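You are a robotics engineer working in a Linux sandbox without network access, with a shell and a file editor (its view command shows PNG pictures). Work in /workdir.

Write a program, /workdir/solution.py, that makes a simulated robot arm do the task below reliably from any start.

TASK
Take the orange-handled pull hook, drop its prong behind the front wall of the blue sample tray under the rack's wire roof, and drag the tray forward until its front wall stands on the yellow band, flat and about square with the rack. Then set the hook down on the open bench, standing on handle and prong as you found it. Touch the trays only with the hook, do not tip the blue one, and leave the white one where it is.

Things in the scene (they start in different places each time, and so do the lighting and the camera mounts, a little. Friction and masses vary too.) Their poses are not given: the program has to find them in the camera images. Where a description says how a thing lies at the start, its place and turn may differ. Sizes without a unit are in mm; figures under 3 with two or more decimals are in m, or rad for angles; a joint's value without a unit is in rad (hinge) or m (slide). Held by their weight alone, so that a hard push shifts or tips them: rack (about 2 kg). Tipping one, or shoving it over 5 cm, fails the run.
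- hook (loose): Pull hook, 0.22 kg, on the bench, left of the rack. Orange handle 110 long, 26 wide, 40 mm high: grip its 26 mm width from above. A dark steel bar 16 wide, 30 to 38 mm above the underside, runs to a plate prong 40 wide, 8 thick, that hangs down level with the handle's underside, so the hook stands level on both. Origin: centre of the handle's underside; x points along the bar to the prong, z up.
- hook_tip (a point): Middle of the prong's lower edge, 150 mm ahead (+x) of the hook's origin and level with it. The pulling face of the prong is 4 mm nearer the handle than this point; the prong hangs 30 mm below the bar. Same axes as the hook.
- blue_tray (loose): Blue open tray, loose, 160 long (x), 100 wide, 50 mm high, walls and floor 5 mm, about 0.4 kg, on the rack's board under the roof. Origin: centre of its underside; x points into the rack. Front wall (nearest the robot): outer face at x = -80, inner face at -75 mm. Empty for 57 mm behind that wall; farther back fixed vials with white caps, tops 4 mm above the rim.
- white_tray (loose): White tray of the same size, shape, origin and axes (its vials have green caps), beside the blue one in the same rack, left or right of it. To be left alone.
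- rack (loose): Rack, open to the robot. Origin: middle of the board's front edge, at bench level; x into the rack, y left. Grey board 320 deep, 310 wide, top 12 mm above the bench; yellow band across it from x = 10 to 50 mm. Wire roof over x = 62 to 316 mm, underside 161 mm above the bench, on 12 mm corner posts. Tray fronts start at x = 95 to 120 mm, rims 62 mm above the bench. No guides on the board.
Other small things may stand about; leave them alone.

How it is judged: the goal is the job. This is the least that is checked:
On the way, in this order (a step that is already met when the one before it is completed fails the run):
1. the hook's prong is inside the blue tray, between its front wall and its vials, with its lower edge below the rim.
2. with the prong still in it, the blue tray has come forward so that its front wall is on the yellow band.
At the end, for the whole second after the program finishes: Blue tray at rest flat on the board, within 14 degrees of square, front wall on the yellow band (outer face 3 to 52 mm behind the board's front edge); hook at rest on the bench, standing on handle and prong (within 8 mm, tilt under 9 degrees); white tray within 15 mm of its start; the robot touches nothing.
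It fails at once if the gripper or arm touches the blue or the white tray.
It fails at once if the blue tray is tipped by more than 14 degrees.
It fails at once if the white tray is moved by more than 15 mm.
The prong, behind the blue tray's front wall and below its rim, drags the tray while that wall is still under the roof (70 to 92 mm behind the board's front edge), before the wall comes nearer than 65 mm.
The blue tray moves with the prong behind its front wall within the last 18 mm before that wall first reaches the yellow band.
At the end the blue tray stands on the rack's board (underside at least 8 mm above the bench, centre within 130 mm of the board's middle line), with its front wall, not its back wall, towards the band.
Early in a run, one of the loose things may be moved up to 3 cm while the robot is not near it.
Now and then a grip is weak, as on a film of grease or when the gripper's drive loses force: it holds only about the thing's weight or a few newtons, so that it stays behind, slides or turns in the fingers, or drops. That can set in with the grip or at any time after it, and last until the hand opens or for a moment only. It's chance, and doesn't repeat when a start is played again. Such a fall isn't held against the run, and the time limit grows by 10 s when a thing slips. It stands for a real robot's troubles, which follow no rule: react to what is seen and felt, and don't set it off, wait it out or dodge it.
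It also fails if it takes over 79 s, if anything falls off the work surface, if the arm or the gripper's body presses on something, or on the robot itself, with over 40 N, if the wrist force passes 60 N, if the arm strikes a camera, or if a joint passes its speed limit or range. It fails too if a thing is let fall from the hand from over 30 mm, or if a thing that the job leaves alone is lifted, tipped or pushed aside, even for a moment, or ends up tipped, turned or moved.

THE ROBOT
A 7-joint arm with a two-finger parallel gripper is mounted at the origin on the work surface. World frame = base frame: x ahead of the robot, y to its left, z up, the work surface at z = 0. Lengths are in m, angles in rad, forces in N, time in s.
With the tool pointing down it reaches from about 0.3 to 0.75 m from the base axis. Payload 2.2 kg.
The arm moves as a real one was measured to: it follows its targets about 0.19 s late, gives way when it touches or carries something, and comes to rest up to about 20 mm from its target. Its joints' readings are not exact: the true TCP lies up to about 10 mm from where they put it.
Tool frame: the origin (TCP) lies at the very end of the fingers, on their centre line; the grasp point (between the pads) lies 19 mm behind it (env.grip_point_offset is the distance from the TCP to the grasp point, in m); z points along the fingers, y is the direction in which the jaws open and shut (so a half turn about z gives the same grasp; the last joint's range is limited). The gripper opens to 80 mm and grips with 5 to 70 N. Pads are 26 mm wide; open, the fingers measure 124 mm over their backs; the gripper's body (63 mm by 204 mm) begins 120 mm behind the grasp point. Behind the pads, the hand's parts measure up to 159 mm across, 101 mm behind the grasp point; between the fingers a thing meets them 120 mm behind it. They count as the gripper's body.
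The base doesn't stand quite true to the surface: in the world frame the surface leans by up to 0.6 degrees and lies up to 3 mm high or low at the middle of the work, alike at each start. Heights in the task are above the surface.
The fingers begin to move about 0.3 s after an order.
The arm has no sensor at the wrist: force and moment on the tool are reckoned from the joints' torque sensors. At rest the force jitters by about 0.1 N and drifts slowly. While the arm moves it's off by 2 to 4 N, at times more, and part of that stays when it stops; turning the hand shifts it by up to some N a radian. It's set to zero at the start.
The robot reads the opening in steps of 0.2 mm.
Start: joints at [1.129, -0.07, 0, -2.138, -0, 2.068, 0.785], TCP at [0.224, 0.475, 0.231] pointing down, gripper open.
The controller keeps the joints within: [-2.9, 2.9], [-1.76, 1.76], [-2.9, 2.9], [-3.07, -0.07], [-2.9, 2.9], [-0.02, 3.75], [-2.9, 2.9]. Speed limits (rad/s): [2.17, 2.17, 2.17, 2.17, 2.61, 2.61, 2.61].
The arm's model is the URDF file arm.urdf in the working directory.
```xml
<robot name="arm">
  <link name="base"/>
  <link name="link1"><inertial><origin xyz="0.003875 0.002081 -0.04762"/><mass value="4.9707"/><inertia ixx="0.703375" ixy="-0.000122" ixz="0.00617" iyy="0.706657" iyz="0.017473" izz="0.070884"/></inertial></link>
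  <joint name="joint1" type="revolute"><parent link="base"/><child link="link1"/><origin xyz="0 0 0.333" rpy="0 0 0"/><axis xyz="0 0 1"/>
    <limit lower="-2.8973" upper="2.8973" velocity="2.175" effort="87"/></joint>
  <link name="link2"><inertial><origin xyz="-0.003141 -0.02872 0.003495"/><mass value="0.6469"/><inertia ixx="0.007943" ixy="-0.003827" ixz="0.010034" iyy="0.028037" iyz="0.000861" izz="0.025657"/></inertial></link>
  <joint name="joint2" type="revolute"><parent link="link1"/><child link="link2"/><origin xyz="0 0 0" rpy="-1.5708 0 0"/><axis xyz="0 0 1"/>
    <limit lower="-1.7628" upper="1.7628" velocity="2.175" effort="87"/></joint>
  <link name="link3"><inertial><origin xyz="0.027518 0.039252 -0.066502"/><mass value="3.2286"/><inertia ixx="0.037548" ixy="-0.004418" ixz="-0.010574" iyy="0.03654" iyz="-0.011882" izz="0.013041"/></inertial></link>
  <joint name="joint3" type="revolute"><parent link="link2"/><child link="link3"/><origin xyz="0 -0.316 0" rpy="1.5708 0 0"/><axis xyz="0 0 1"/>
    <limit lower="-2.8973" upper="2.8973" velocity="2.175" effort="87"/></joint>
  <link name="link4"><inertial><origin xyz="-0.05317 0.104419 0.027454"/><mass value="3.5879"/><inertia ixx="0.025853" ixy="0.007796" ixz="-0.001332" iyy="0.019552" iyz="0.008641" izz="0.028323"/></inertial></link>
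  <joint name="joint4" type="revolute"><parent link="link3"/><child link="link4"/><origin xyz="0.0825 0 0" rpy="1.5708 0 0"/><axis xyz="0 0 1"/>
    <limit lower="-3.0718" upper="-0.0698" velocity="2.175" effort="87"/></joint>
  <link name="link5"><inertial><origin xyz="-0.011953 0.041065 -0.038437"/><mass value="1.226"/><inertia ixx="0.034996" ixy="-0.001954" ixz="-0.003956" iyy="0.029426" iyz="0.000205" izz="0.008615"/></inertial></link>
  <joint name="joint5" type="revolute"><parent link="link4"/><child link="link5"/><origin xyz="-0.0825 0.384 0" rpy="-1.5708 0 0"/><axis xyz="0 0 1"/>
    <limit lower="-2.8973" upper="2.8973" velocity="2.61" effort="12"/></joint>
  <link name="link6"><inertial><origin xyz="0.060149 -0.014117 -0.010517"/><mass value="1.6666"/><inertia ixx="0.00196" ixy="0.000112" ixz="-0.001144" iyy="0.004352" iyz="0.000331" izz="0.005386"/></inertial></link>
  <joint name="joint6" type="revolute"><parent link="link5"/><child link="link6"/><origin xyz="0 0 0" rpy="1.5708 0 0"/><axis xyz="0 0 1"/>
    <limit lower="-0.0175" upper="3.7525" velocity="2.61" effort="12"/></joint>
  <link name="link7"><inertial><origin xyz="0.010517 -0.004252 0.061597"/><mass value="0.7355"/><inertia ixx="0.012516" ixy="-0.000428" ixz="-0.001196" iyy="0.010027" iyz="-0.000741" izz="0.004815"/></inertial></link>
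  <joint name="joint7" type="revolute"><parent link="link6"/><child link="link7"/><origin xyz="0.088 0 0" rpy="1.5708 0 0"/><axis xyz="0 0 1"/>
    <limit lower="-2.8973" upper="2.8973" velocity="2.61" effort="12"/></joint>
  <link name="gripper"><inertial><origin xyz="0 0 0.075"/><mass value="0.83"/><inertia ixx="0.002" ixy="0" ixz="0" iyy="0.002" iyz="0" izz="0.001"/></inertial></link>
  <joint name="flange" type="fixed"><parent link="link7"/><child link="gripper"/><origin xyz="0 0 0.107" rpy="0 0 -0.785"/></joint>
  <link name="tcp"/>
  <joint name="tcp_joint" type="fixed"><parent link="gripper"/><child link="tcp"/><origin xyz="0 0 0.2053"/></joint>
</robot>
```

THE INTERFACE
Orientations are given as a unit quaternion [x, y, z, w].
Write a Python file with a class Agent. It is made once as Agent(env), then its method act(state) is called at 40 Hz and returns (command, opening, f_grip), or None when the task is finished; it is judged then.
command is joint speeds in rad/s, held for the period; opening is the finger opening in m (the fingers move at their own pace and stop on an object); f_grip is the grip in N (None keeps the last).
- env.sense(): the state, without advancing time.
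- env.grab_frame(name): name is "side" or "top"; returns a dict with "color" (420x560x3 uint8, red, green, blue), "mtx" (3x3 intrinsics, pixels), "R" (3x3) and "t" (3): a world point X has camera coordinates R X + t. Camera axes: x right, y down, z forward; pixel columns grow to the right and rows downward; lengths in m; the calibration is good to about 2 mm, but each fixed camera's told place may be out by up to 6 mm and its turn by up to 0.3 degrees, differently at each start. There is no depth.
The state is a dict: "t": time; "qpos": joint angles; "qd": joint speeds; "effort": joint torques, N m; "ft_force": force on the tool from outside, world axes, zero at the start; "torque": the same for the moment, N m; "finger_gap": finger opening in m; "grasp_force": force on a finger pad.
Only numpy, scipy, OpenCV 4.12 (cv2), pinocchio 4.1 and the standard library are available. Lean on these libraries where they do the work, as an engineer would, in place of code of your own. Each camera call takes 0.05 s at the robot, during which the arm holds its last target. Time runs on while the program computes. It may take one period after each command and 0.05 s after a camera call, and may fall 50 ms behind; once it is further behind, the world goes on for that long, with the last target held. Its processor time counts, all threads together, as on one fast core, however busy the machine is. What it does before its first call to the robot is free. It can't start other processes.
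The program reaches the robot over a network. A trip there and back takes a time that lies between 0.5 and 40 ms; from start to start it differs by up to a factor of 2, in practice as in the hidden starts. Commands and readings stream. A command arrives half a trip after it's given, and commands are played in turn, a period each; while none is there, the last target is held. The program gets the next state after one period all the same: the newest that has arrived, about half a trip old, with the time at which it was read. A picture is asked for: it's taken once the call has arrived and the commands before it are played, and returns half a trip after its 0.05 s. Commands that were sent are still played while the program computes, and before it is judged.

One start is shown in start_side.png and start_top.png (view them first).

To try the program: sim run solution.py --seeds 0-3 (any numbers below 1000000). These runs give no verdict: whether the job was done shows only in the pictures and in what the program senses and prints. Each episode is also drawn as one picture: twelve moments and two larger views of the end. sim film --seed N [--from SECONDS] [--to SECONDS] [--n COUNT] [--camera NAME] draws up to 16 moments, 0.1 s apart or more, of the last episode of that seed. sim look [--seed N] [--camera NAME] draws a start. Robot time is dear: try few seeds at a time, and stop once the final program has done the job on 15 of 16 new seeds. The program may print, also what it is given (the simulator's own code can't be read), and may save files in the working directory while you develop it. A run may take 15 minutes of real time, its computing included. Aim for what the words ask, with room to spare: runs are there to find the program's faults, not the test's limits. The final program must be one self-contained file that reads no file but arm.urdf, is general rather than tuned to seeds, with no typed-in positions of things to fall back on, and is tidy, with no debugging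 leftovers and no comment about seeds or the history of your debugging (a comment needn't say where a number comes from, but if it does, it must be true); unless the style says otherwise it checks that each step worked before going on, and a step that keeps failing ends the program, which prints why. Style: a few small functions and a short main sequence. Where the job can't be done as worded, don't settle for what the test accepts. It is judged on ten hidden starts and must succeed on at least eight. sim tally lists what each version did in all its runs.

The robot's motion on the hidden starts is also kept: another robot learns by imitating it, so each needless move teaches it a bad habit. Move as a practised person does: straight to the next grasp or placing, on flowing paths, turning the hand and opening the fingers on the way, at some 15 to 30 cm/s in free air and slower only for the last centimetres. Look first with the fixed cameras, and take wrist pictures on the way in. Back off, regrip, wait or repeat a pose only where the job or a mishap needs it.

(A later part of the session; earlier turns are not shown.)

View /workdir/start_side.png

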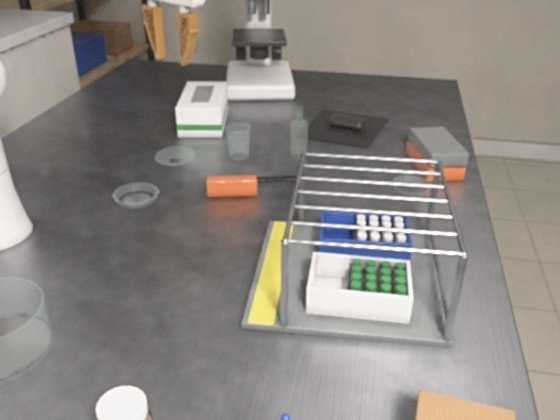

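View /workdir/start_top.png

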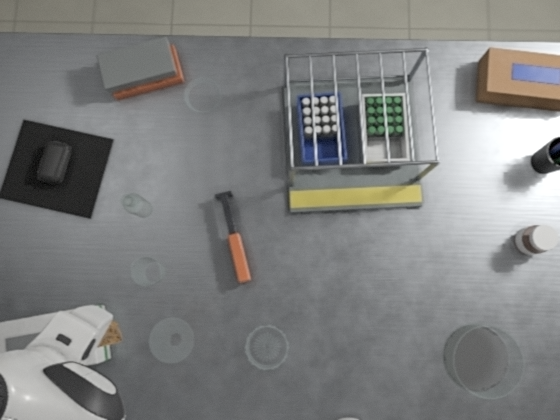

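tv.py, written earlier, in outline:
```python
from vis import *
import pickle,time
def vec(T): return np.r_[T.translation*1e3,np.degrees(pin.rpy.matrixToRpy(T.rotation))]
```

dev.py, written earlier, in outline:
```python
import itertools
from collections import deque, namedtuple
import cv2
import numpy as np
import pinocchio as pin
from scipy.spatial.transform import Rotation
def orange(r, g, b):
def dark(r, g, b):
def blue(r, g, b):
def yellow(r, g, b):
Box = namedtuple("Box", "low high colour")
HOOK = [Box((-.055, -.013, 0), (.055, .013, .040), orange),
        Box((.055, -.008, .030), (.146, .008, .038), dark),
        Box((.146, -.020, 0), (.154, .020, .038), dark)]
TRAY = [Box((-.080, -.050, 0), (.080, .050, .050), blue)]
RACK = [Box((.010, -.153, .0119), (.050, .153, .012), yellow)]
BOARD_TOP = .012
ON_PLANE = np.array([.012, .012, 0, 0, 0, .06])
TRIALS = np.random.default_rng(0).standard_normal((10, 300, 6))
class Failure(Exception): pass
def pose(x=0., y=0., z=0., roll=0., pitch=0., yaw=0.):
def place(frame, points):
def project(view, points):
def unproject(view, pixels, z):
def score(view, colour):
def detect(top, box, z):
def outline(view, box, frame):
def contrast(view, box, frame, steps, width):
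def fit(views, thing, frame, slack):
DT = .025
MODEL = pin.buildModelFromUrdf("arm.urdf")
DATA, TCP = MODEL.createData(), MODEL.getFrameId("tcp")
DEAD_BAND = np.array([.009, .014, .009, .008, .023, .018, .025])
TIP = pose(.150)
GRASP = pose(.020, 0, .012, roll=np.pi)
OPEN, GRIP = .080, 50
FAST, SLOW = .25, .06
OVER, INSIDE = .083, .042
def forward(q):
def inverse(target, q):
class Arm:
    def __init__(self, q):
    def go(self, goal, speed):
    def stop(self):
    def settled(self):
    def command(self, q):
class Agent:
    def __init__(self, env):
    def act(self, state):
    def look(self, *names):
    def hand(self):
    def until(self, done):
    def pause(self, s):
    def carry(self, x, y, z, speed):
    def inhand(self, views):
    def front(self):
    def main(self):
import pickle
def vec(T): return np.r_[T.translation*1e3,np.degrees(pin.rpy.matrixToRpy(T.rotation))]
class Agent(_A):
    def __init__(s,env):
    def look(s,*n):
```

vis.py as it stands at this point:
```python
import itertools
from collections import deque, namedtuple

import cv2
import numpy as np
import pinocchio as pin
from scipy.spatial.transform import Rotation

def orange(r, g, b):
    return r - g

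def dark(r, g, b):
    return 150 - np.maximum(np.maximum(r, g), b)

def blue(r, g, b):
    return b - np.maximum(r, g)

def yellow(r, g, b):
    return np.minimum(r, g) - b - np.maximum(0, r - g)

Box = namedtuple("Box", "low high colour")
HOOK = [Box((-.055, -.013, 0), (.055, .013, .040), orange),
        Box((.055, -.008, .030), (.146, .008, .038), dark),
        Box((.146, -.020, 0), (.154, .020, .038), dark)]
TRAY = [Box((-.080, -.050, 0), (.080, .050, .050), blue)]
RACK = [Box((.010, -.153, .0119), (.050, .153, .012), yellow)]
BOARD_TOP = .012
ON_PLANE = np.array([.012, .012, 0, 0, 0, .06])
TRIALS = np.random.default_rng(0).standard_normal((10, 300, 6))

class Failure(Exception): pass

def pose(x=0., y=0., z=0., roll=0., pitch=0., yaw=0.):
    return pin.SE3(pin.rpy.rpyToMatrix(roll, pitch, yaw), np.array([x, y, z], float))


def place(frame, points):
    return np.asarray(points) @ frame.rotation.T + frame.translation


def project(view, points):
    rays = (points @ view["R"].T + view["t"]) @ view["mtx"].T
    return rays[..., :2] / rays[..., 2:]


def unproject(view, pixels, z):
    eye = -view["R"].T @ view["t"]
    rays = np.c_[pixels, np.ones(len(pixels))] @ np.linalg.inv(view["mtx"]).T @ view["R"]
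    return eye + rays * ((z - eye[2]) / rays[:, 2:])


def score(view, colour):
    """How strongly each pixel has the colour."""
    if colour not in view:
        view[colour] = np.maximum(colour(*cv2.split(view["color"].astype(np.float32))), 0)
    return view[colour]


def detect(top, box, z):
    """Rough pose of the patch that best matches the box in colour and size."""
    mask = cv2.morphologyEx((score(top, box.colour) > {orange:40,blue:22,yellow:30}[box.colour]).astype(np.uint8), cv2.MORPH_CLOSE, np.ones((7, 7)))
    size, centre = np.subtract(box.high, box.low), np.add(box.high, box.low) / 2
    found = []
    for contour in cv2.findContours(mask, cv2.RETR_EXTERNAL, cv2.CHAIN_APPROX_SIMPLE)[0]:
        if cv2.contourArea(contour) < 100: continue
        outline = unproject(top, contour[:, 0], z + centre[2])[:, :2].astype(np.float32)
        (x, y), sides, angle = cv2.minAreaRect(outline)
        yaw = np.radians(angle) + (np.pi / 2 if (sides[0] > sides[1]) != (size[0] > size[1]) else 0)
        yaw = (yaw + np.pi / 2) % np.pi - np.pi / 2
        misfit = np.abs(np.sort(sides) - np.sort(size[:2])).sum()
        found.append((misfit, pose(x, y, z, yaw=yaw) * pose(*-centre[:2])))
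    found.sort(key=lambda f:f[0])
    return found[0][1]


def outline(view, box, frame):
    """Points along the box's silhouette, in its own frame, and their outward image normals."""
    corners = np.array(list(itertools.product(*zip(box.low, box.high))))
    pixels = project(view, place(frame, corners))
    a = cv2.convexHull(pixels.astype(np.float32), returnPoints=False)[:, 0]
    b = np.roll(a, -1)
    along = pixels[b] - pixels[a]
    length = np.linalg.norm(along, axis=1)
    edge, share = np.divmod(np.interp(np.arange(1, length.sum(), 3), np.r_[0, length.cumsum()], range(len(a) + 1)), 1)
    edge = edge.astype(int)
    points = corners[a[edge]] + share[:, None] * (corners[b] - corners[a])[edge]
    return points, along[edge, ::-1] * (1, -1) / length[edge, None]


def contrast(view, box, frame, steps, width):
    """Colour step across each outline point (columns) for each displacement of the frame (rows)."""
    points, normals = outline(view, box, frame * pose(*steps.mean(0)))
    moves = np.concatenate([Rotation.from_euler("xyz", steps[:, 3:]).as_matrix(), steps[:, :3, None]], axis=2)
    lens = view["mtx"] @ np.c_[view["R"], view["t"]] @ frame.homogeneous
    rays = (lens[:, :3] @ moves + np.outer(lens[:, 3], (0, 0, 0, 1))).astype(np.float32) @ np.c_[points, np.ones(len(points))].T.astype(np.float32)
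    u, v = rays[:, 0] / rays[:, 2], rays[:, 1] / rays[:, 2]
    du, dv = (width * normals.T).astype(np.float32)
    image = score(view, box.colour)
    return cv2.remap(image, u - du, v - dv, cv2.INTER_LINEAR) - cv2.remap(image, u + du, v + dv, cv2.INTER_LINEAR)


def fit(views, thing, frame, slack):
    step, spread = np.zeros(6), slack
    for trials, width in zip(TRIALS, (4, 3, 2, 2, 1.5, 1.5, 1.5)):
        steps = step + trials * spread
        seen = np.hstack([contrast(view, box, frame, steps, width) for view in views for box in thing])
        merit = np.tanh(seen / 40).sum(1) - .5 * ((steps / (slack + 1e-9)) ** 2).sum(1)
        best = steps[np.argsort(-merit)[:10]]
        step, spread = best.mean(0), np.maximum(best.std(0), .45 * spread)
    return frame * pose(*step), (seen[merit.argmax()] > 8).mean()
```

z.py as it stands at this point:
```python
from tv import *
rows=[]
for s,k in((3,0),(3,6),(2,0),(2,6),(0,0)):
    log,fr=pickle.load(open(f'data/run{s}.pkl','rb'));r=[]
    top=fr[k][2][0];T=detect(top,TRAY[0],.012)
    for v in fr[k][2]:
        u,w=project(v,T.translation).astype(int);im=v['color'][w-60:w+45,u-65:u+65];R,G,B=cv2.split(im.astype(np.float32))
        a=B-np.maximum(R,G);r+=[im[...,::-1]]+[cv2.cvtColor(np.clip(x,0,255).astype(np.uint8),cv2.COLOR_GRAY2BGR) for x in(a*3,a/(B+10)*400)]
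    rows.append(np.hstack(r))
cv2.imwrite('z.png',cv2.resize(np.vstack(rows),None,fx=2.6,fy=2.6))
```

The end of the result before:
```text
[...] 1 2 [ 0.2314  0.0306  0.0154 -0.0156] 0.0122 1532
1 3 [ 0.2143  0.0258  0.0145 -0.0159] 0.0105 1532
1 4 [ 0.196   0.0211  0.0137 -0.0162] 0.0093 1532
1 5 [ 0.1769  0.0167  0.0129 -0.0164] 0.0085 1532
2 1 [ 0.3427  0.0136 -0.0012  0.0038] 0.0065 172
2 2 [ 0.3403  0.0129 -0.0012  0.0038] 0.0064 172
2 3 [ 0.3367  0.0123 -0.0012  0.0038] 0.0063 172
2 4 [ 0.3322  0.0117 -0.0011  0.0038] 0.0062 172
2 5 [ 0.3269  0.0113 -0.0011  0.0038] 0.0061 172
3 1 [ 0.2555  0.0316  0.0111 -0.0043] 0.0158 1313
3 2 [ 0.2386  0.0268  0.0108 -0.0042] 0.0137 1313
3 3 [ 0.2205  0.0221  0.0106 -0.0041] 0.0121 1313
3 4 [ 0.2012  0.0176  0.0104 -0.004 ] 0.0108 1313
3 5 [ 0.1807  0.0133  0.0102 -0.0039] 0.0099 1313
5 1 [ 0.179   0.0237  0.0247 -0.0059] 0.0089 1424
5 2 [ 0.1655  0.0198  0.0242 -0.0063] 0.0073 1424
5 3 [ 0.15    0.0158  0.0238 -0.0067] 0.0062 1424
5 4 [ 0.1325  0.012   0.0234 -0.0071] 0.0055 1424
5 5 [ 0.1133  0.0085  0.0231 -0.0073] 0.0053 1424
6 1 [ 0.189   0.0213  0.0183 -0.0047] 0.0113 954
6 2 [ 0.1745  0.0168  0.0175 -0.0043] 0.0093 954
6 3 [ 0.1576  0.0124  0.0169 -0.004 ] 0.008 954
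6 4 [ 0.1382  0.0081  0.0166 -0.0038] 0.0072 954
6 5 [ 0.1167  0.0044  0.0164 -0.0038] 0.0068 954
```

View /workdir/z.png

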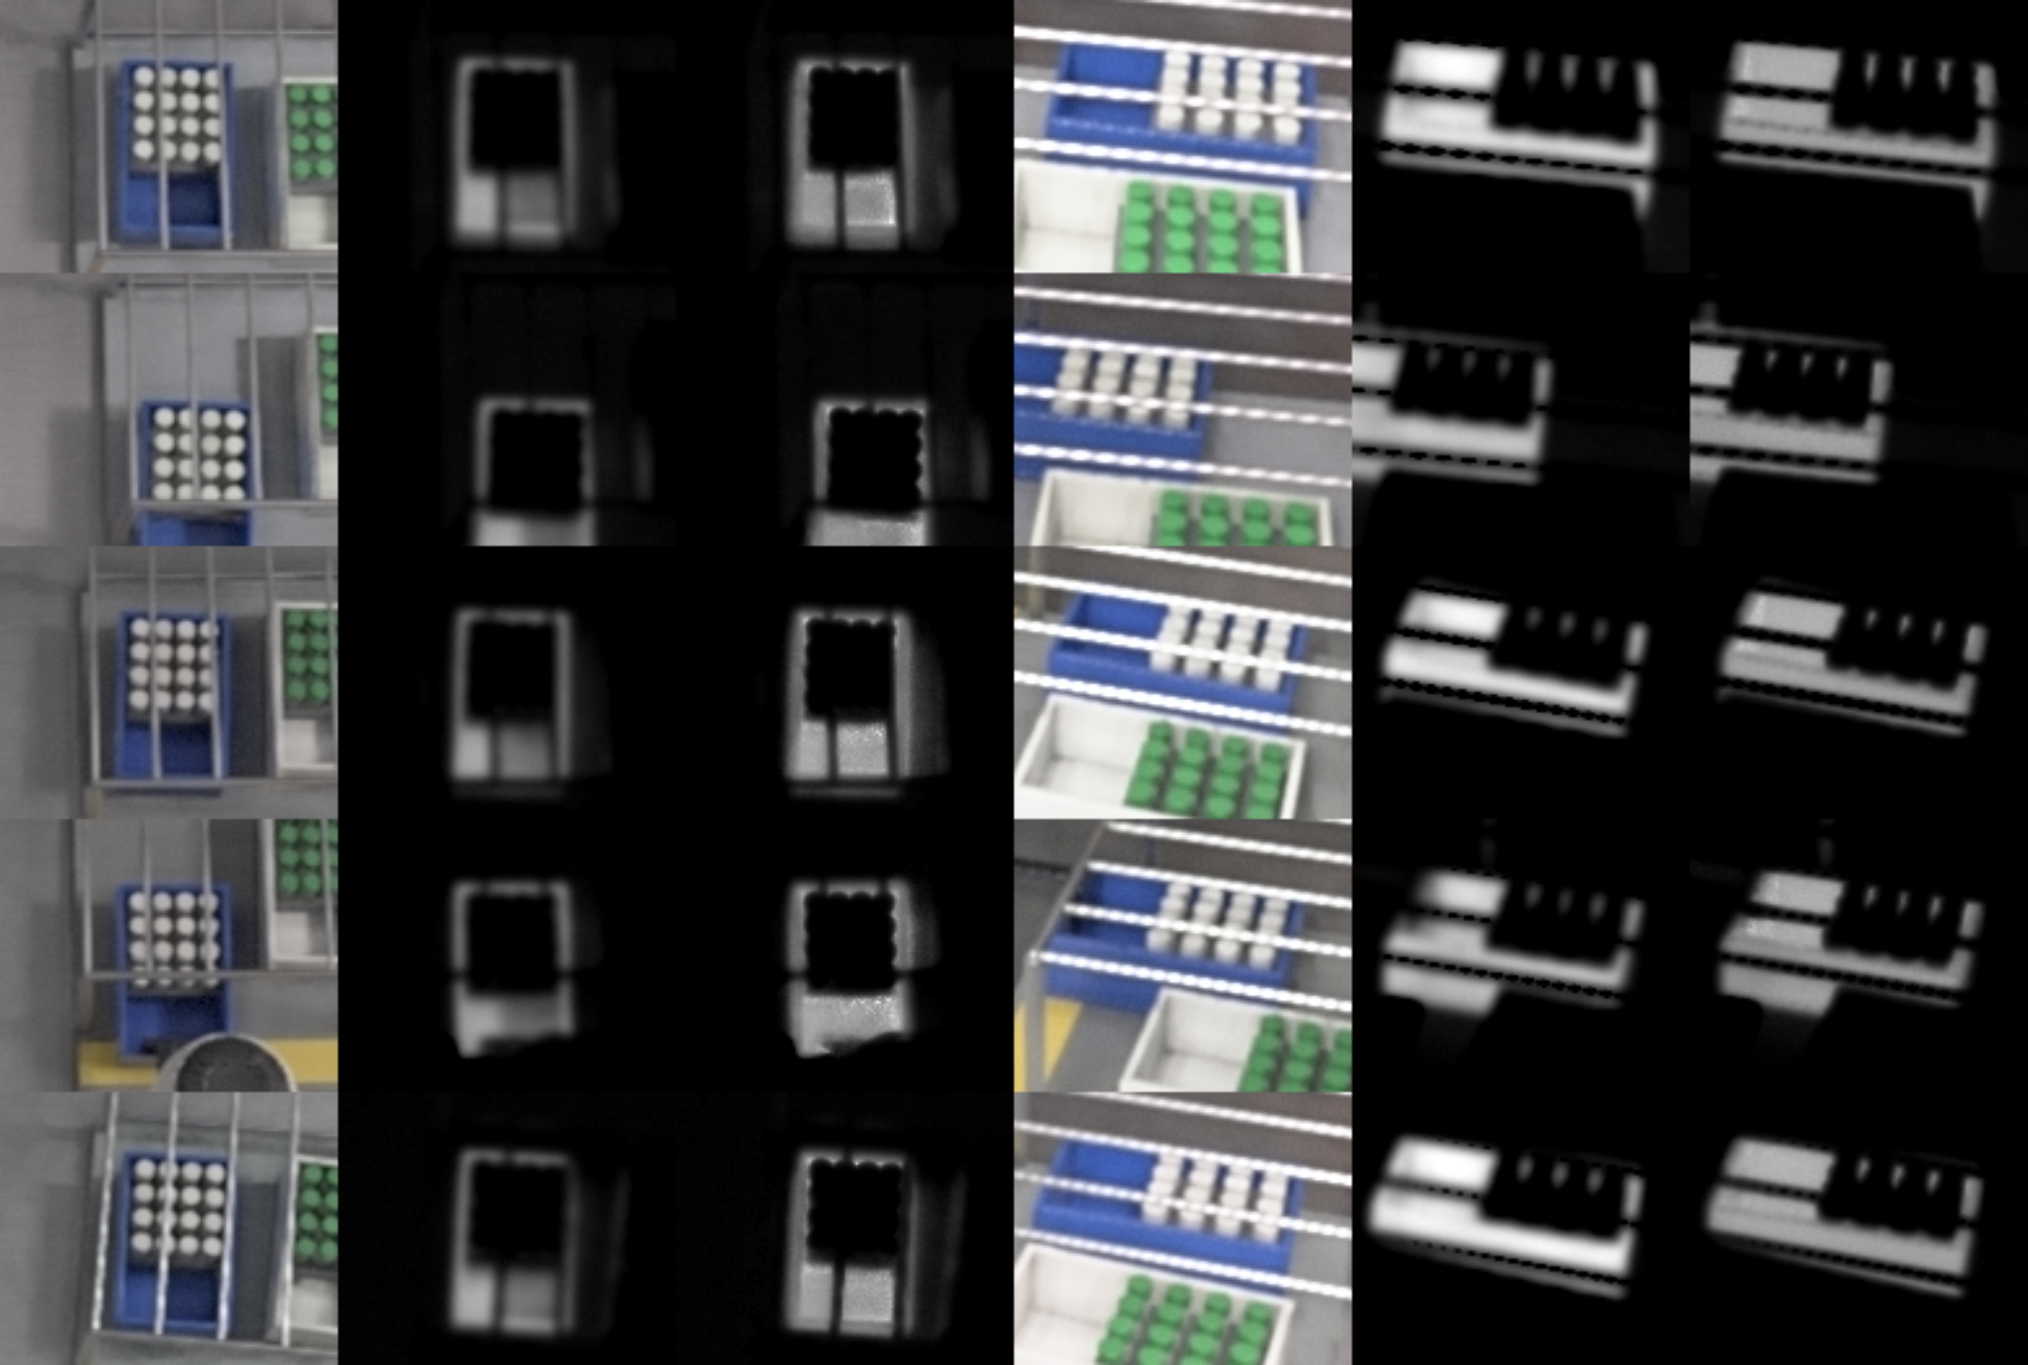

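```bash
cd /workdir; python3 - <<'E'
s=open('vis.py').read()
s=s.replace('''        view[colour] = np.maximum(colour(*cv2.split(view["color"].astype(np.float32))), 0)''','''        level = np.clip(colour(*cv2.split(view["color"].astype(np.float32))), 0, 255).astype(np.uint8)
        view[colour] = cv2.morphologyEx(level, cv2.MORPH_CLOSE, np.ones((7, 7))).astype(np.float32)''')
s=s.replace("return b - np.maximum(r, g)","return 120 * (b - np.maximum(r, g)) / (b + 30)")
s=s.replace("cv2.morphologyEx((score(top, box.colour) > {orange:40,blue:22,yellow:30}[box.colour]).astype(np.uint8), cv2.MORPH_CLOSE, np.ones((7, 7)))","(score(top, box.colour) > {orange:40,blue:22,yellow:30}[box.colour]).astype(np.uint8)")
open('vis.py','w').write(s)
E
OMP_NUM_THREADS=1 python3 tv.py | grep -v seed | sort -s -k1,1 -t'[' | awk '{print}' | sort -k2 | cut -c1-150
cat > t2.py <<'E'
from tv import *
from dev import forward,GRASP,TIP
for s in range(4):
    log,fr=pickle.load(open(f'data/run{s}.pkl','rb'))
    st,n,vs=fr[3];h=forward(st['qpos']);g=h*GRASP.inverse()
    home,sc=fit(vs,HOOK,pose(*g.translation[:2],yaw=pin.rpy.matrixToRpy(g.rotation)[2]),np.array([.012,.005,0,0,0,0]));grip=h.inverse()*home
    print(s,'grip',vec(GRASP*grip),sc)
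    for k in(4,5,6):
        st,n,vs=fr[k];h=forward(st['qpos'])
        for v,sl in((vs[1:],[.012,0,.006,0,.15,0]),(vs,[.012,.004,.004,0,.15,0])):
            T,sc=fit(v,HOOK,h*grip,np.array(sl));print('   ',k,len(v),vec((h*grip).inverse()*T),'tipz %.1f'%vec(T*TIP)[2],'%.2f'%sc,end='')
        print()
    r=fit(fr[2][2],RACK,detect(fr[2][2][0],RACK[0],0),ON_PLANE)[0]
    for k in(2,4,6,7):
        vs=fr[k][2];T=detect(fr[2 if k<5 else 7][2][0],TRAY[0],.012)
        print('   tray',k,*[vec(r.inverse()*fit(v,TRAY,T,ON_PLANE)[0]*pose(-.08))[[0,1,5]] for v in(vs,vs[:1],vs[1:])])
E
python3 t2.py
```

```text
    [-150.   284.6   10.4] side [ 0.7 -0.9 -2.2] top [-1.2 -0.4  1. ] shift [0.2 0.2 0.1] 0.85 0.91 0.91 ms 65
    [108.   69.3   3.6] side [-0.  19.8 -3.5] top [ 0.2  3.1 -0.7] shift [0.8 0.3 1.4] 0.60 0.64 0.79 ms 25
    [-151.8  155.4   35.7] side [-1.6  3.4 -1.4] top [ 0.6 -0.7  0.4] shift [0.1 0.3 0.2] 0.84 0.76 0.93 ms 68
    [-263.3  172.4   29.6] side [-0.8 -0.6 -2. ] top [0.4 0.1 0.4] shift [0.1 0.1 0. ] 0.83 0.77 0.93 ms 63
    [-203.6  209.8   19.9] side [-0.1  0.9 -1.5] top [ 0.6 -0.2  0.4] shift [0.1 0.2 0.1] 0.93 0.94 0.92 ms 61
    [-182.9  232.1   32.4] side [-1.3  4.6 -1.6] top [ 0.1 -1.2  0.6] shift [0.1 0.2 0.2] 0.85 0.80 0.95 ms 65
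    [-141.4  286.6   -6.5] side [ 0.3 -1.  -0.8] top [-0.6  0.1  0.1] shift [0.2 0.1 0.1] 0.89 0.85 0.93 ms 61
    [-153.5  292.3   14.8] side [-0.2  0.5 -0.9] top [ 0.3 -0.7  0.6] shift [0.1 0.2 0.1] 0.82 0.75 0.92 ms 62
    [-146.1  298.9   36.5] side [ 0.4  0.7 -0.8] top [-0.7 -0.6  0.2] shift [0.1 0.1 0.1] 0.87 0.81 0.93 ms 64
    [-113.6  314.7   -5.1] side [ 1.  -0.6 -3.7] top [ 1.2 -1.1  0.9] shift [0.1 1.  0.5] 0.81 0.75 0.95 ms 60
    [-145.9  316.8    2.9] side [ 0.4 -3.4 -2.1] top [0.7 0.6 0.4] shift [0.1 0.6 0.5] 0.85 0.86 0.92 ms 63
    [-207.4  331.5   21.5] side [-2.7  3.5 -0.9] top [ 1.2 -0.5  0.3] shift [0.1 0.3 0.2] 0.86 0.82 0.91 ms 68
    [-177.6  343.3    8.7] side [-2.1  5.1 -0.3] top [ 0.7 -0.6  0.2] shift [0.1 0.2 0.1] 0.79 0.67 0.92 ms 52
    [-279.6  359.3   46.4] side [-2.   2.1 -1.2] top [ 0.6 -0.1  0.3] shift [0.1 0.2 0.1] 0.96 0.94 0.94 ms 81
    [-205.1  361.8   23.6] side [ 0.9 -2.2 -1.9] top [-1.   0.3  0.5] shift [0.1 0.2 0.1] 0.91 0.95 0.92 ms 66
    [-101.2  364.3    7.8] side [ 1.5 -7.5 -2.6] top [-0.   1.8 -0.4] shift [0.1 0.5 0.3] 0.80 0.84 0.98 ms 69
    [-191.6  375.4    7.8] side [ 1.4 -1.3 -1.6] top [-0.8  0.   0.4] shift [0.1 0.3 0.2] 0.88 0.89 0.90 ms 59
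    [112.7  61.8  -0.3] side [ 0.2 -6.4 -0.6] top [ 0.9  4.  -0.8] shift [0.3 1.5 0.8] 0.60 0.52 0.82 ms 38
    [111.1  66.8   3.2] side [ -2.5 -11.1  -2.5] top [ 3.3  2.  -0. ] shift [0.6 2.1 0.7] 0.46 0.45 0.65 ms 37
    [117.4  67.    1.5] side [-1.7 -2.3 -0.3] top [2.2 2.5 0.2] shift [0.4 0.5 0.9] 0.72 0.57 0.80 ms 30
    [110.3  68.   -0.5] side [-4.  37.1  0.6] top [ 0.2 -0.2  0.4] shift [0.3 0.2 0.6] 0.76 0.62 0.99 ms 33
    [102.6  74.2  -2.3] side [ -1.5 -14.9   1. ] top [ 0.1 -1.3  0.9] shift [0.2 1.9 0.5] 0.45 0.47 0.75 ms 32
    [118.9  78.2  -2.1] side [ 1.6 18.7  0.1] top [-0.2  0.6  0. ] shift [0.1 0.6 0.9] 0.63 0.61 0.97 ms 30
    [116.7  78.2  -2.2] side [ 1.4 28.6  0.2] top [-0.1 -0.1 -0.1] shift [0.2 0.1 0.3] 0.72 0.62 0.80 ms 33
    [120.5  83.   -3.6] side [ 0.1 -0.8 -0.1] top [-0.6  0.7  0.1] shift [0.2 0.1 0.4] 0.74 0.69 0.79 ms 29
    [115.8 -70.8   2.8] side [-0.1 -0.9 -0. ] top [ 0.4  1.7 -1.2] shift [0.1 0.1 0.2] 0.97 1.00 0.93 ms 29
    [118.2 -72.7  -1.2] side [-0.3 -0.8  0.2] top [ 0.5  3.  -0.3] shift [0.2 0.2 0.3] 0.88 1.00 0.84 ms 32
    [111.9 -74.4   1.1] side [-0.2 -0.6  0.2] top [ 1.1  2.5 -0.7] shift [0.1 0.1 0.2] 1.00 1.00 1.00 ms 29
    [110.6 -76.3  -1.4] side [-0.8  0.2  0.1] top [ 3.8 -0.7 -0.6] shift [0.1 0.1 0.1] 0.85 1.00 0.78 ms 32
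    [ 170.5 -180.7   91. ] side [-0.  -1.4  0.6] top [7.3 2.3 0.5] shift [59.9  0.7  1.3] 0.32 0.37 0.29 ms 29
    [ 98.6 -70.7  -2.8] side [-0.  -0.5  0.7] top [ 1.2  1.7 -2.7] shift [0.1 0.1 0.1] 0.83 1.00 0.70 ms 34
    [ 99.5 -64.4  -1.9] side [ 0.5 -0.4 -0.4] top [-1.2  0.8  0.8] shift [0.1 0.1 0.2] 0.94 1.00 0.88 ms 26
0 grip [-0.5  3.7 -0.2  0.   0.   0. ] 0.8505747126436781
    4 1 [-1.   0.   0.6  0.   1.6  0. ] tipz 85.6 0.80    4 2 [-0.7 -0.2  0.6  0.   1.5  0. ] tipz 85.9 0.61
    5 1 [-2.2 -0.   0.5  0.   1.8  0. ] tipz 30.6 0.85    5 2 [-3.8  6.  -3.1  0.   1.9  0. ] tipz 26.8 0.55
    6 1 [-2.   0.   0.3  0.   1.9  0. ] tipz 37.2 0.79    6 2 [-3.   2.3 -1.1  0.   1.9  0. ] tipz 35.8 0.50
   tray 2 [111.   67.8   3. ] [114.4  69.3   2.3] [109.9  58.9   0.1]
   tray 4 [111.2  68.5   2.8] [114.9  69.1   2.5] [109.7  58.5  -0. ]
   tray 6 [27.5 69.8 -3. ] [29.8 71.5 -2.6] [26.6 69.  -3.1]
   tray 7 [27.1 69.7 -2.7] [29.5 71.3 -2.3] [25.3 69.2 -3.3]
1 grip [ 0.4 -2.5  1.2 -0.   0.1 -0. ] 0.6808510638297872
    4 1 [ 1.  -0.   3.2  0.   1.3  0. ] tipz 88.3 0.88    4 2 [0.6 3.8 1.2 0.  1.1 0. ] tipz 86.7 0.67
    5 1 [-1.5  0.   3.4  0.   1.2  0. ] tipz 33.9 0.64    5 2 [-1.5 -0.2  3.5  0.   1.3  0. ] tipz 33.9 0.43
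    6 1 [ 0.5  0.   3.2  0.   1.4 -0. ] tipz 39.7 0.81    6 2 [-0.8  5.6  0.1  0.   1.4 -0. ] tipz 36.5 0.58
   tray 2 [109.6  68.2  -0. ] [110.2  68.2   0.2] [109.6 105.    0.3]
   tray 4 [109.6  68.1  -0.1] [110.3  67.7   0. ] [109.7 104.9   0.4]
   tray 6 [ 82.3 116.2 -92.3] [ 33.8 157.4 -89.3] [ 31.9 166.8 -85.3]
   tray 7 [ 77.2 116.4 -89.5] [ 82.1 116.4 -90.1] [ 73.  121.8 -90.2]
2 grip [-2.3  2.1  1.2 -0.  -0.1  0. ] 0.76
    4 1 [-0.9  0.   0.6  0.   0.9  0. ] tipz 85.2 0.71    4 2 [-0.8  1.2 -0.1  0.   0.8  0. ] tipz 84.7 0.51
    5 1 [-1.5  0.   2.4  0.   1.8  0. ] tipz 31.9 0.86    5 2 [-2.1  3.5  0.2  0.   1.9  0. ] tipz 29.8 0.52
    6 1 [ 0.2 -0.   1.6  0.   1.7  0. ] tipz 38.9 0.72    6 2 [-1.2  3.7 -1.   0.   1.5  0. ] tipz 36.8 0.47
   tray 2 [102.6  71.9  -1.9] [102.6  71.3  -1.1] [102.6  58.2  -1.3]
   tray 4 [102.2  71.8  -2. ] [102.5  71.1  -0.9] [102.6  58.3  -1.4]
   tray 6 [25.6 66.7 -1. ] [28.3 69.4 -0.3] [25.7 62.3 -1.5]
   tray 7 [25.4 66.2 -1.2] [34.1 71.2 -1.2] [25.4 62.2 -0.9]
3 grip [ 20.2 -11.2   1.5  -0.   -0.    0. ] 0.7722772277227723
    4 1 [ 2.9  0.   3.3 -0.   2.   0. ] tipz 77.8 0.73    4 2 [ 1.5  4.8  0.3 -0.   2.1  0. ] tipz 74.6 0.67
    5 1 [ 1.5  0.   5.3 -0.   2.8  0. ] tipz 31.7 0.86    5 2 [ 0.5  6.8  0.8 -0.   2.9  0. ] tipz 26.9 0.59
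    6 1 [ 0.8  0.   4.4 -0.   2.6  0. ] tipz 38.6 0.71    6 2 [ 0.4  8.4 -1.2 -0.   2.4  0. ] tipz 33.6 0.64
   tray 2 [112.7  65.   -0.7] [113.4  68.4  -1.2] [114.   92.9  -1.1]
   tray 4 [112.9  66.   -0.8] [113.6  68.2  -1.1] [114.1  92.6  -1. ]
   tray 6 [105.5 140.5 -53.6] [138.9 155.6 -54.7] [107.7 131.  -52.5]
   tray 7 [108.8 134.6 -53.8] [138.9 155.6 -54.5] [107.4 129.9 -52.4]
```

```bash
cd /workdir; sim film --seed 3 --from 1.7 --to 3.2 --n 16 --camera side; python3 - <<'E'
import pickle,cv2
f=pickle.load(open('data/s1.pkl','rb'));cv2.imwrite('z.png',cv2.resize(f['side']['color'][90:240,90:330,::-1],None,fx=5,fy=5,interpolation=cv2.INTER_CUBIC))
E
```

View /workdir/z.png

```text
picture: /workdir/pics/part_0_3.png
```

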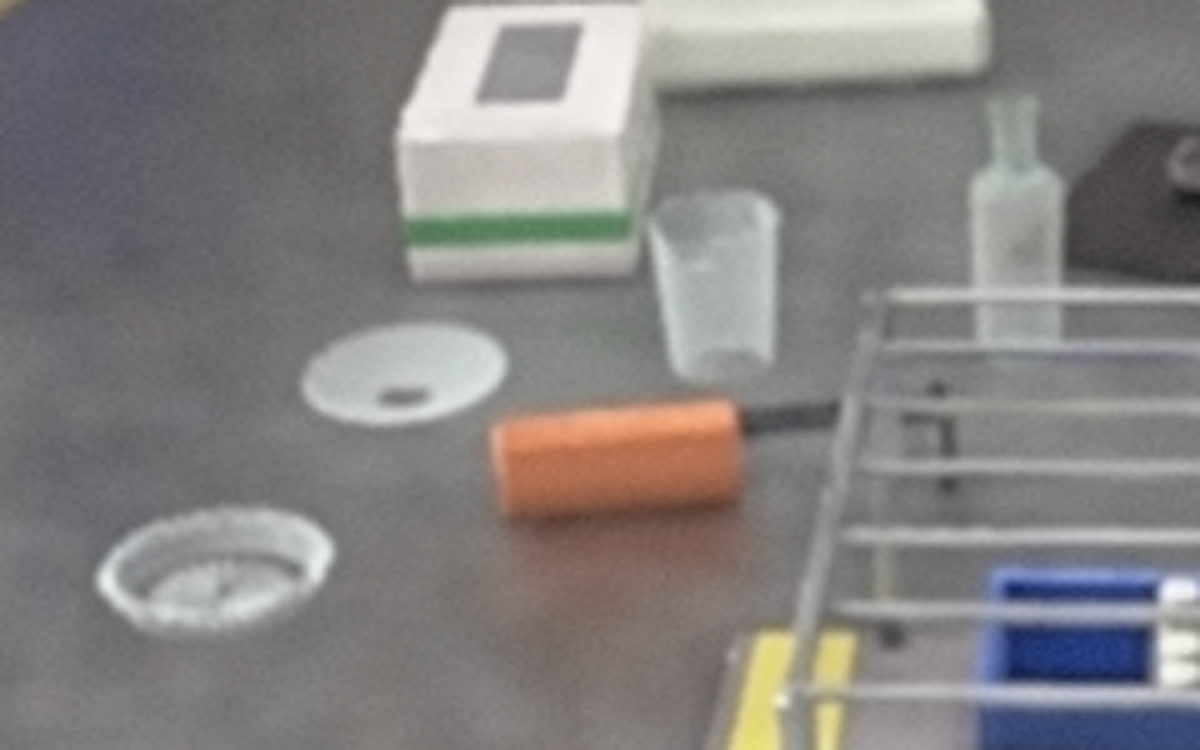

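View /workdir/pics/part_0_3.png

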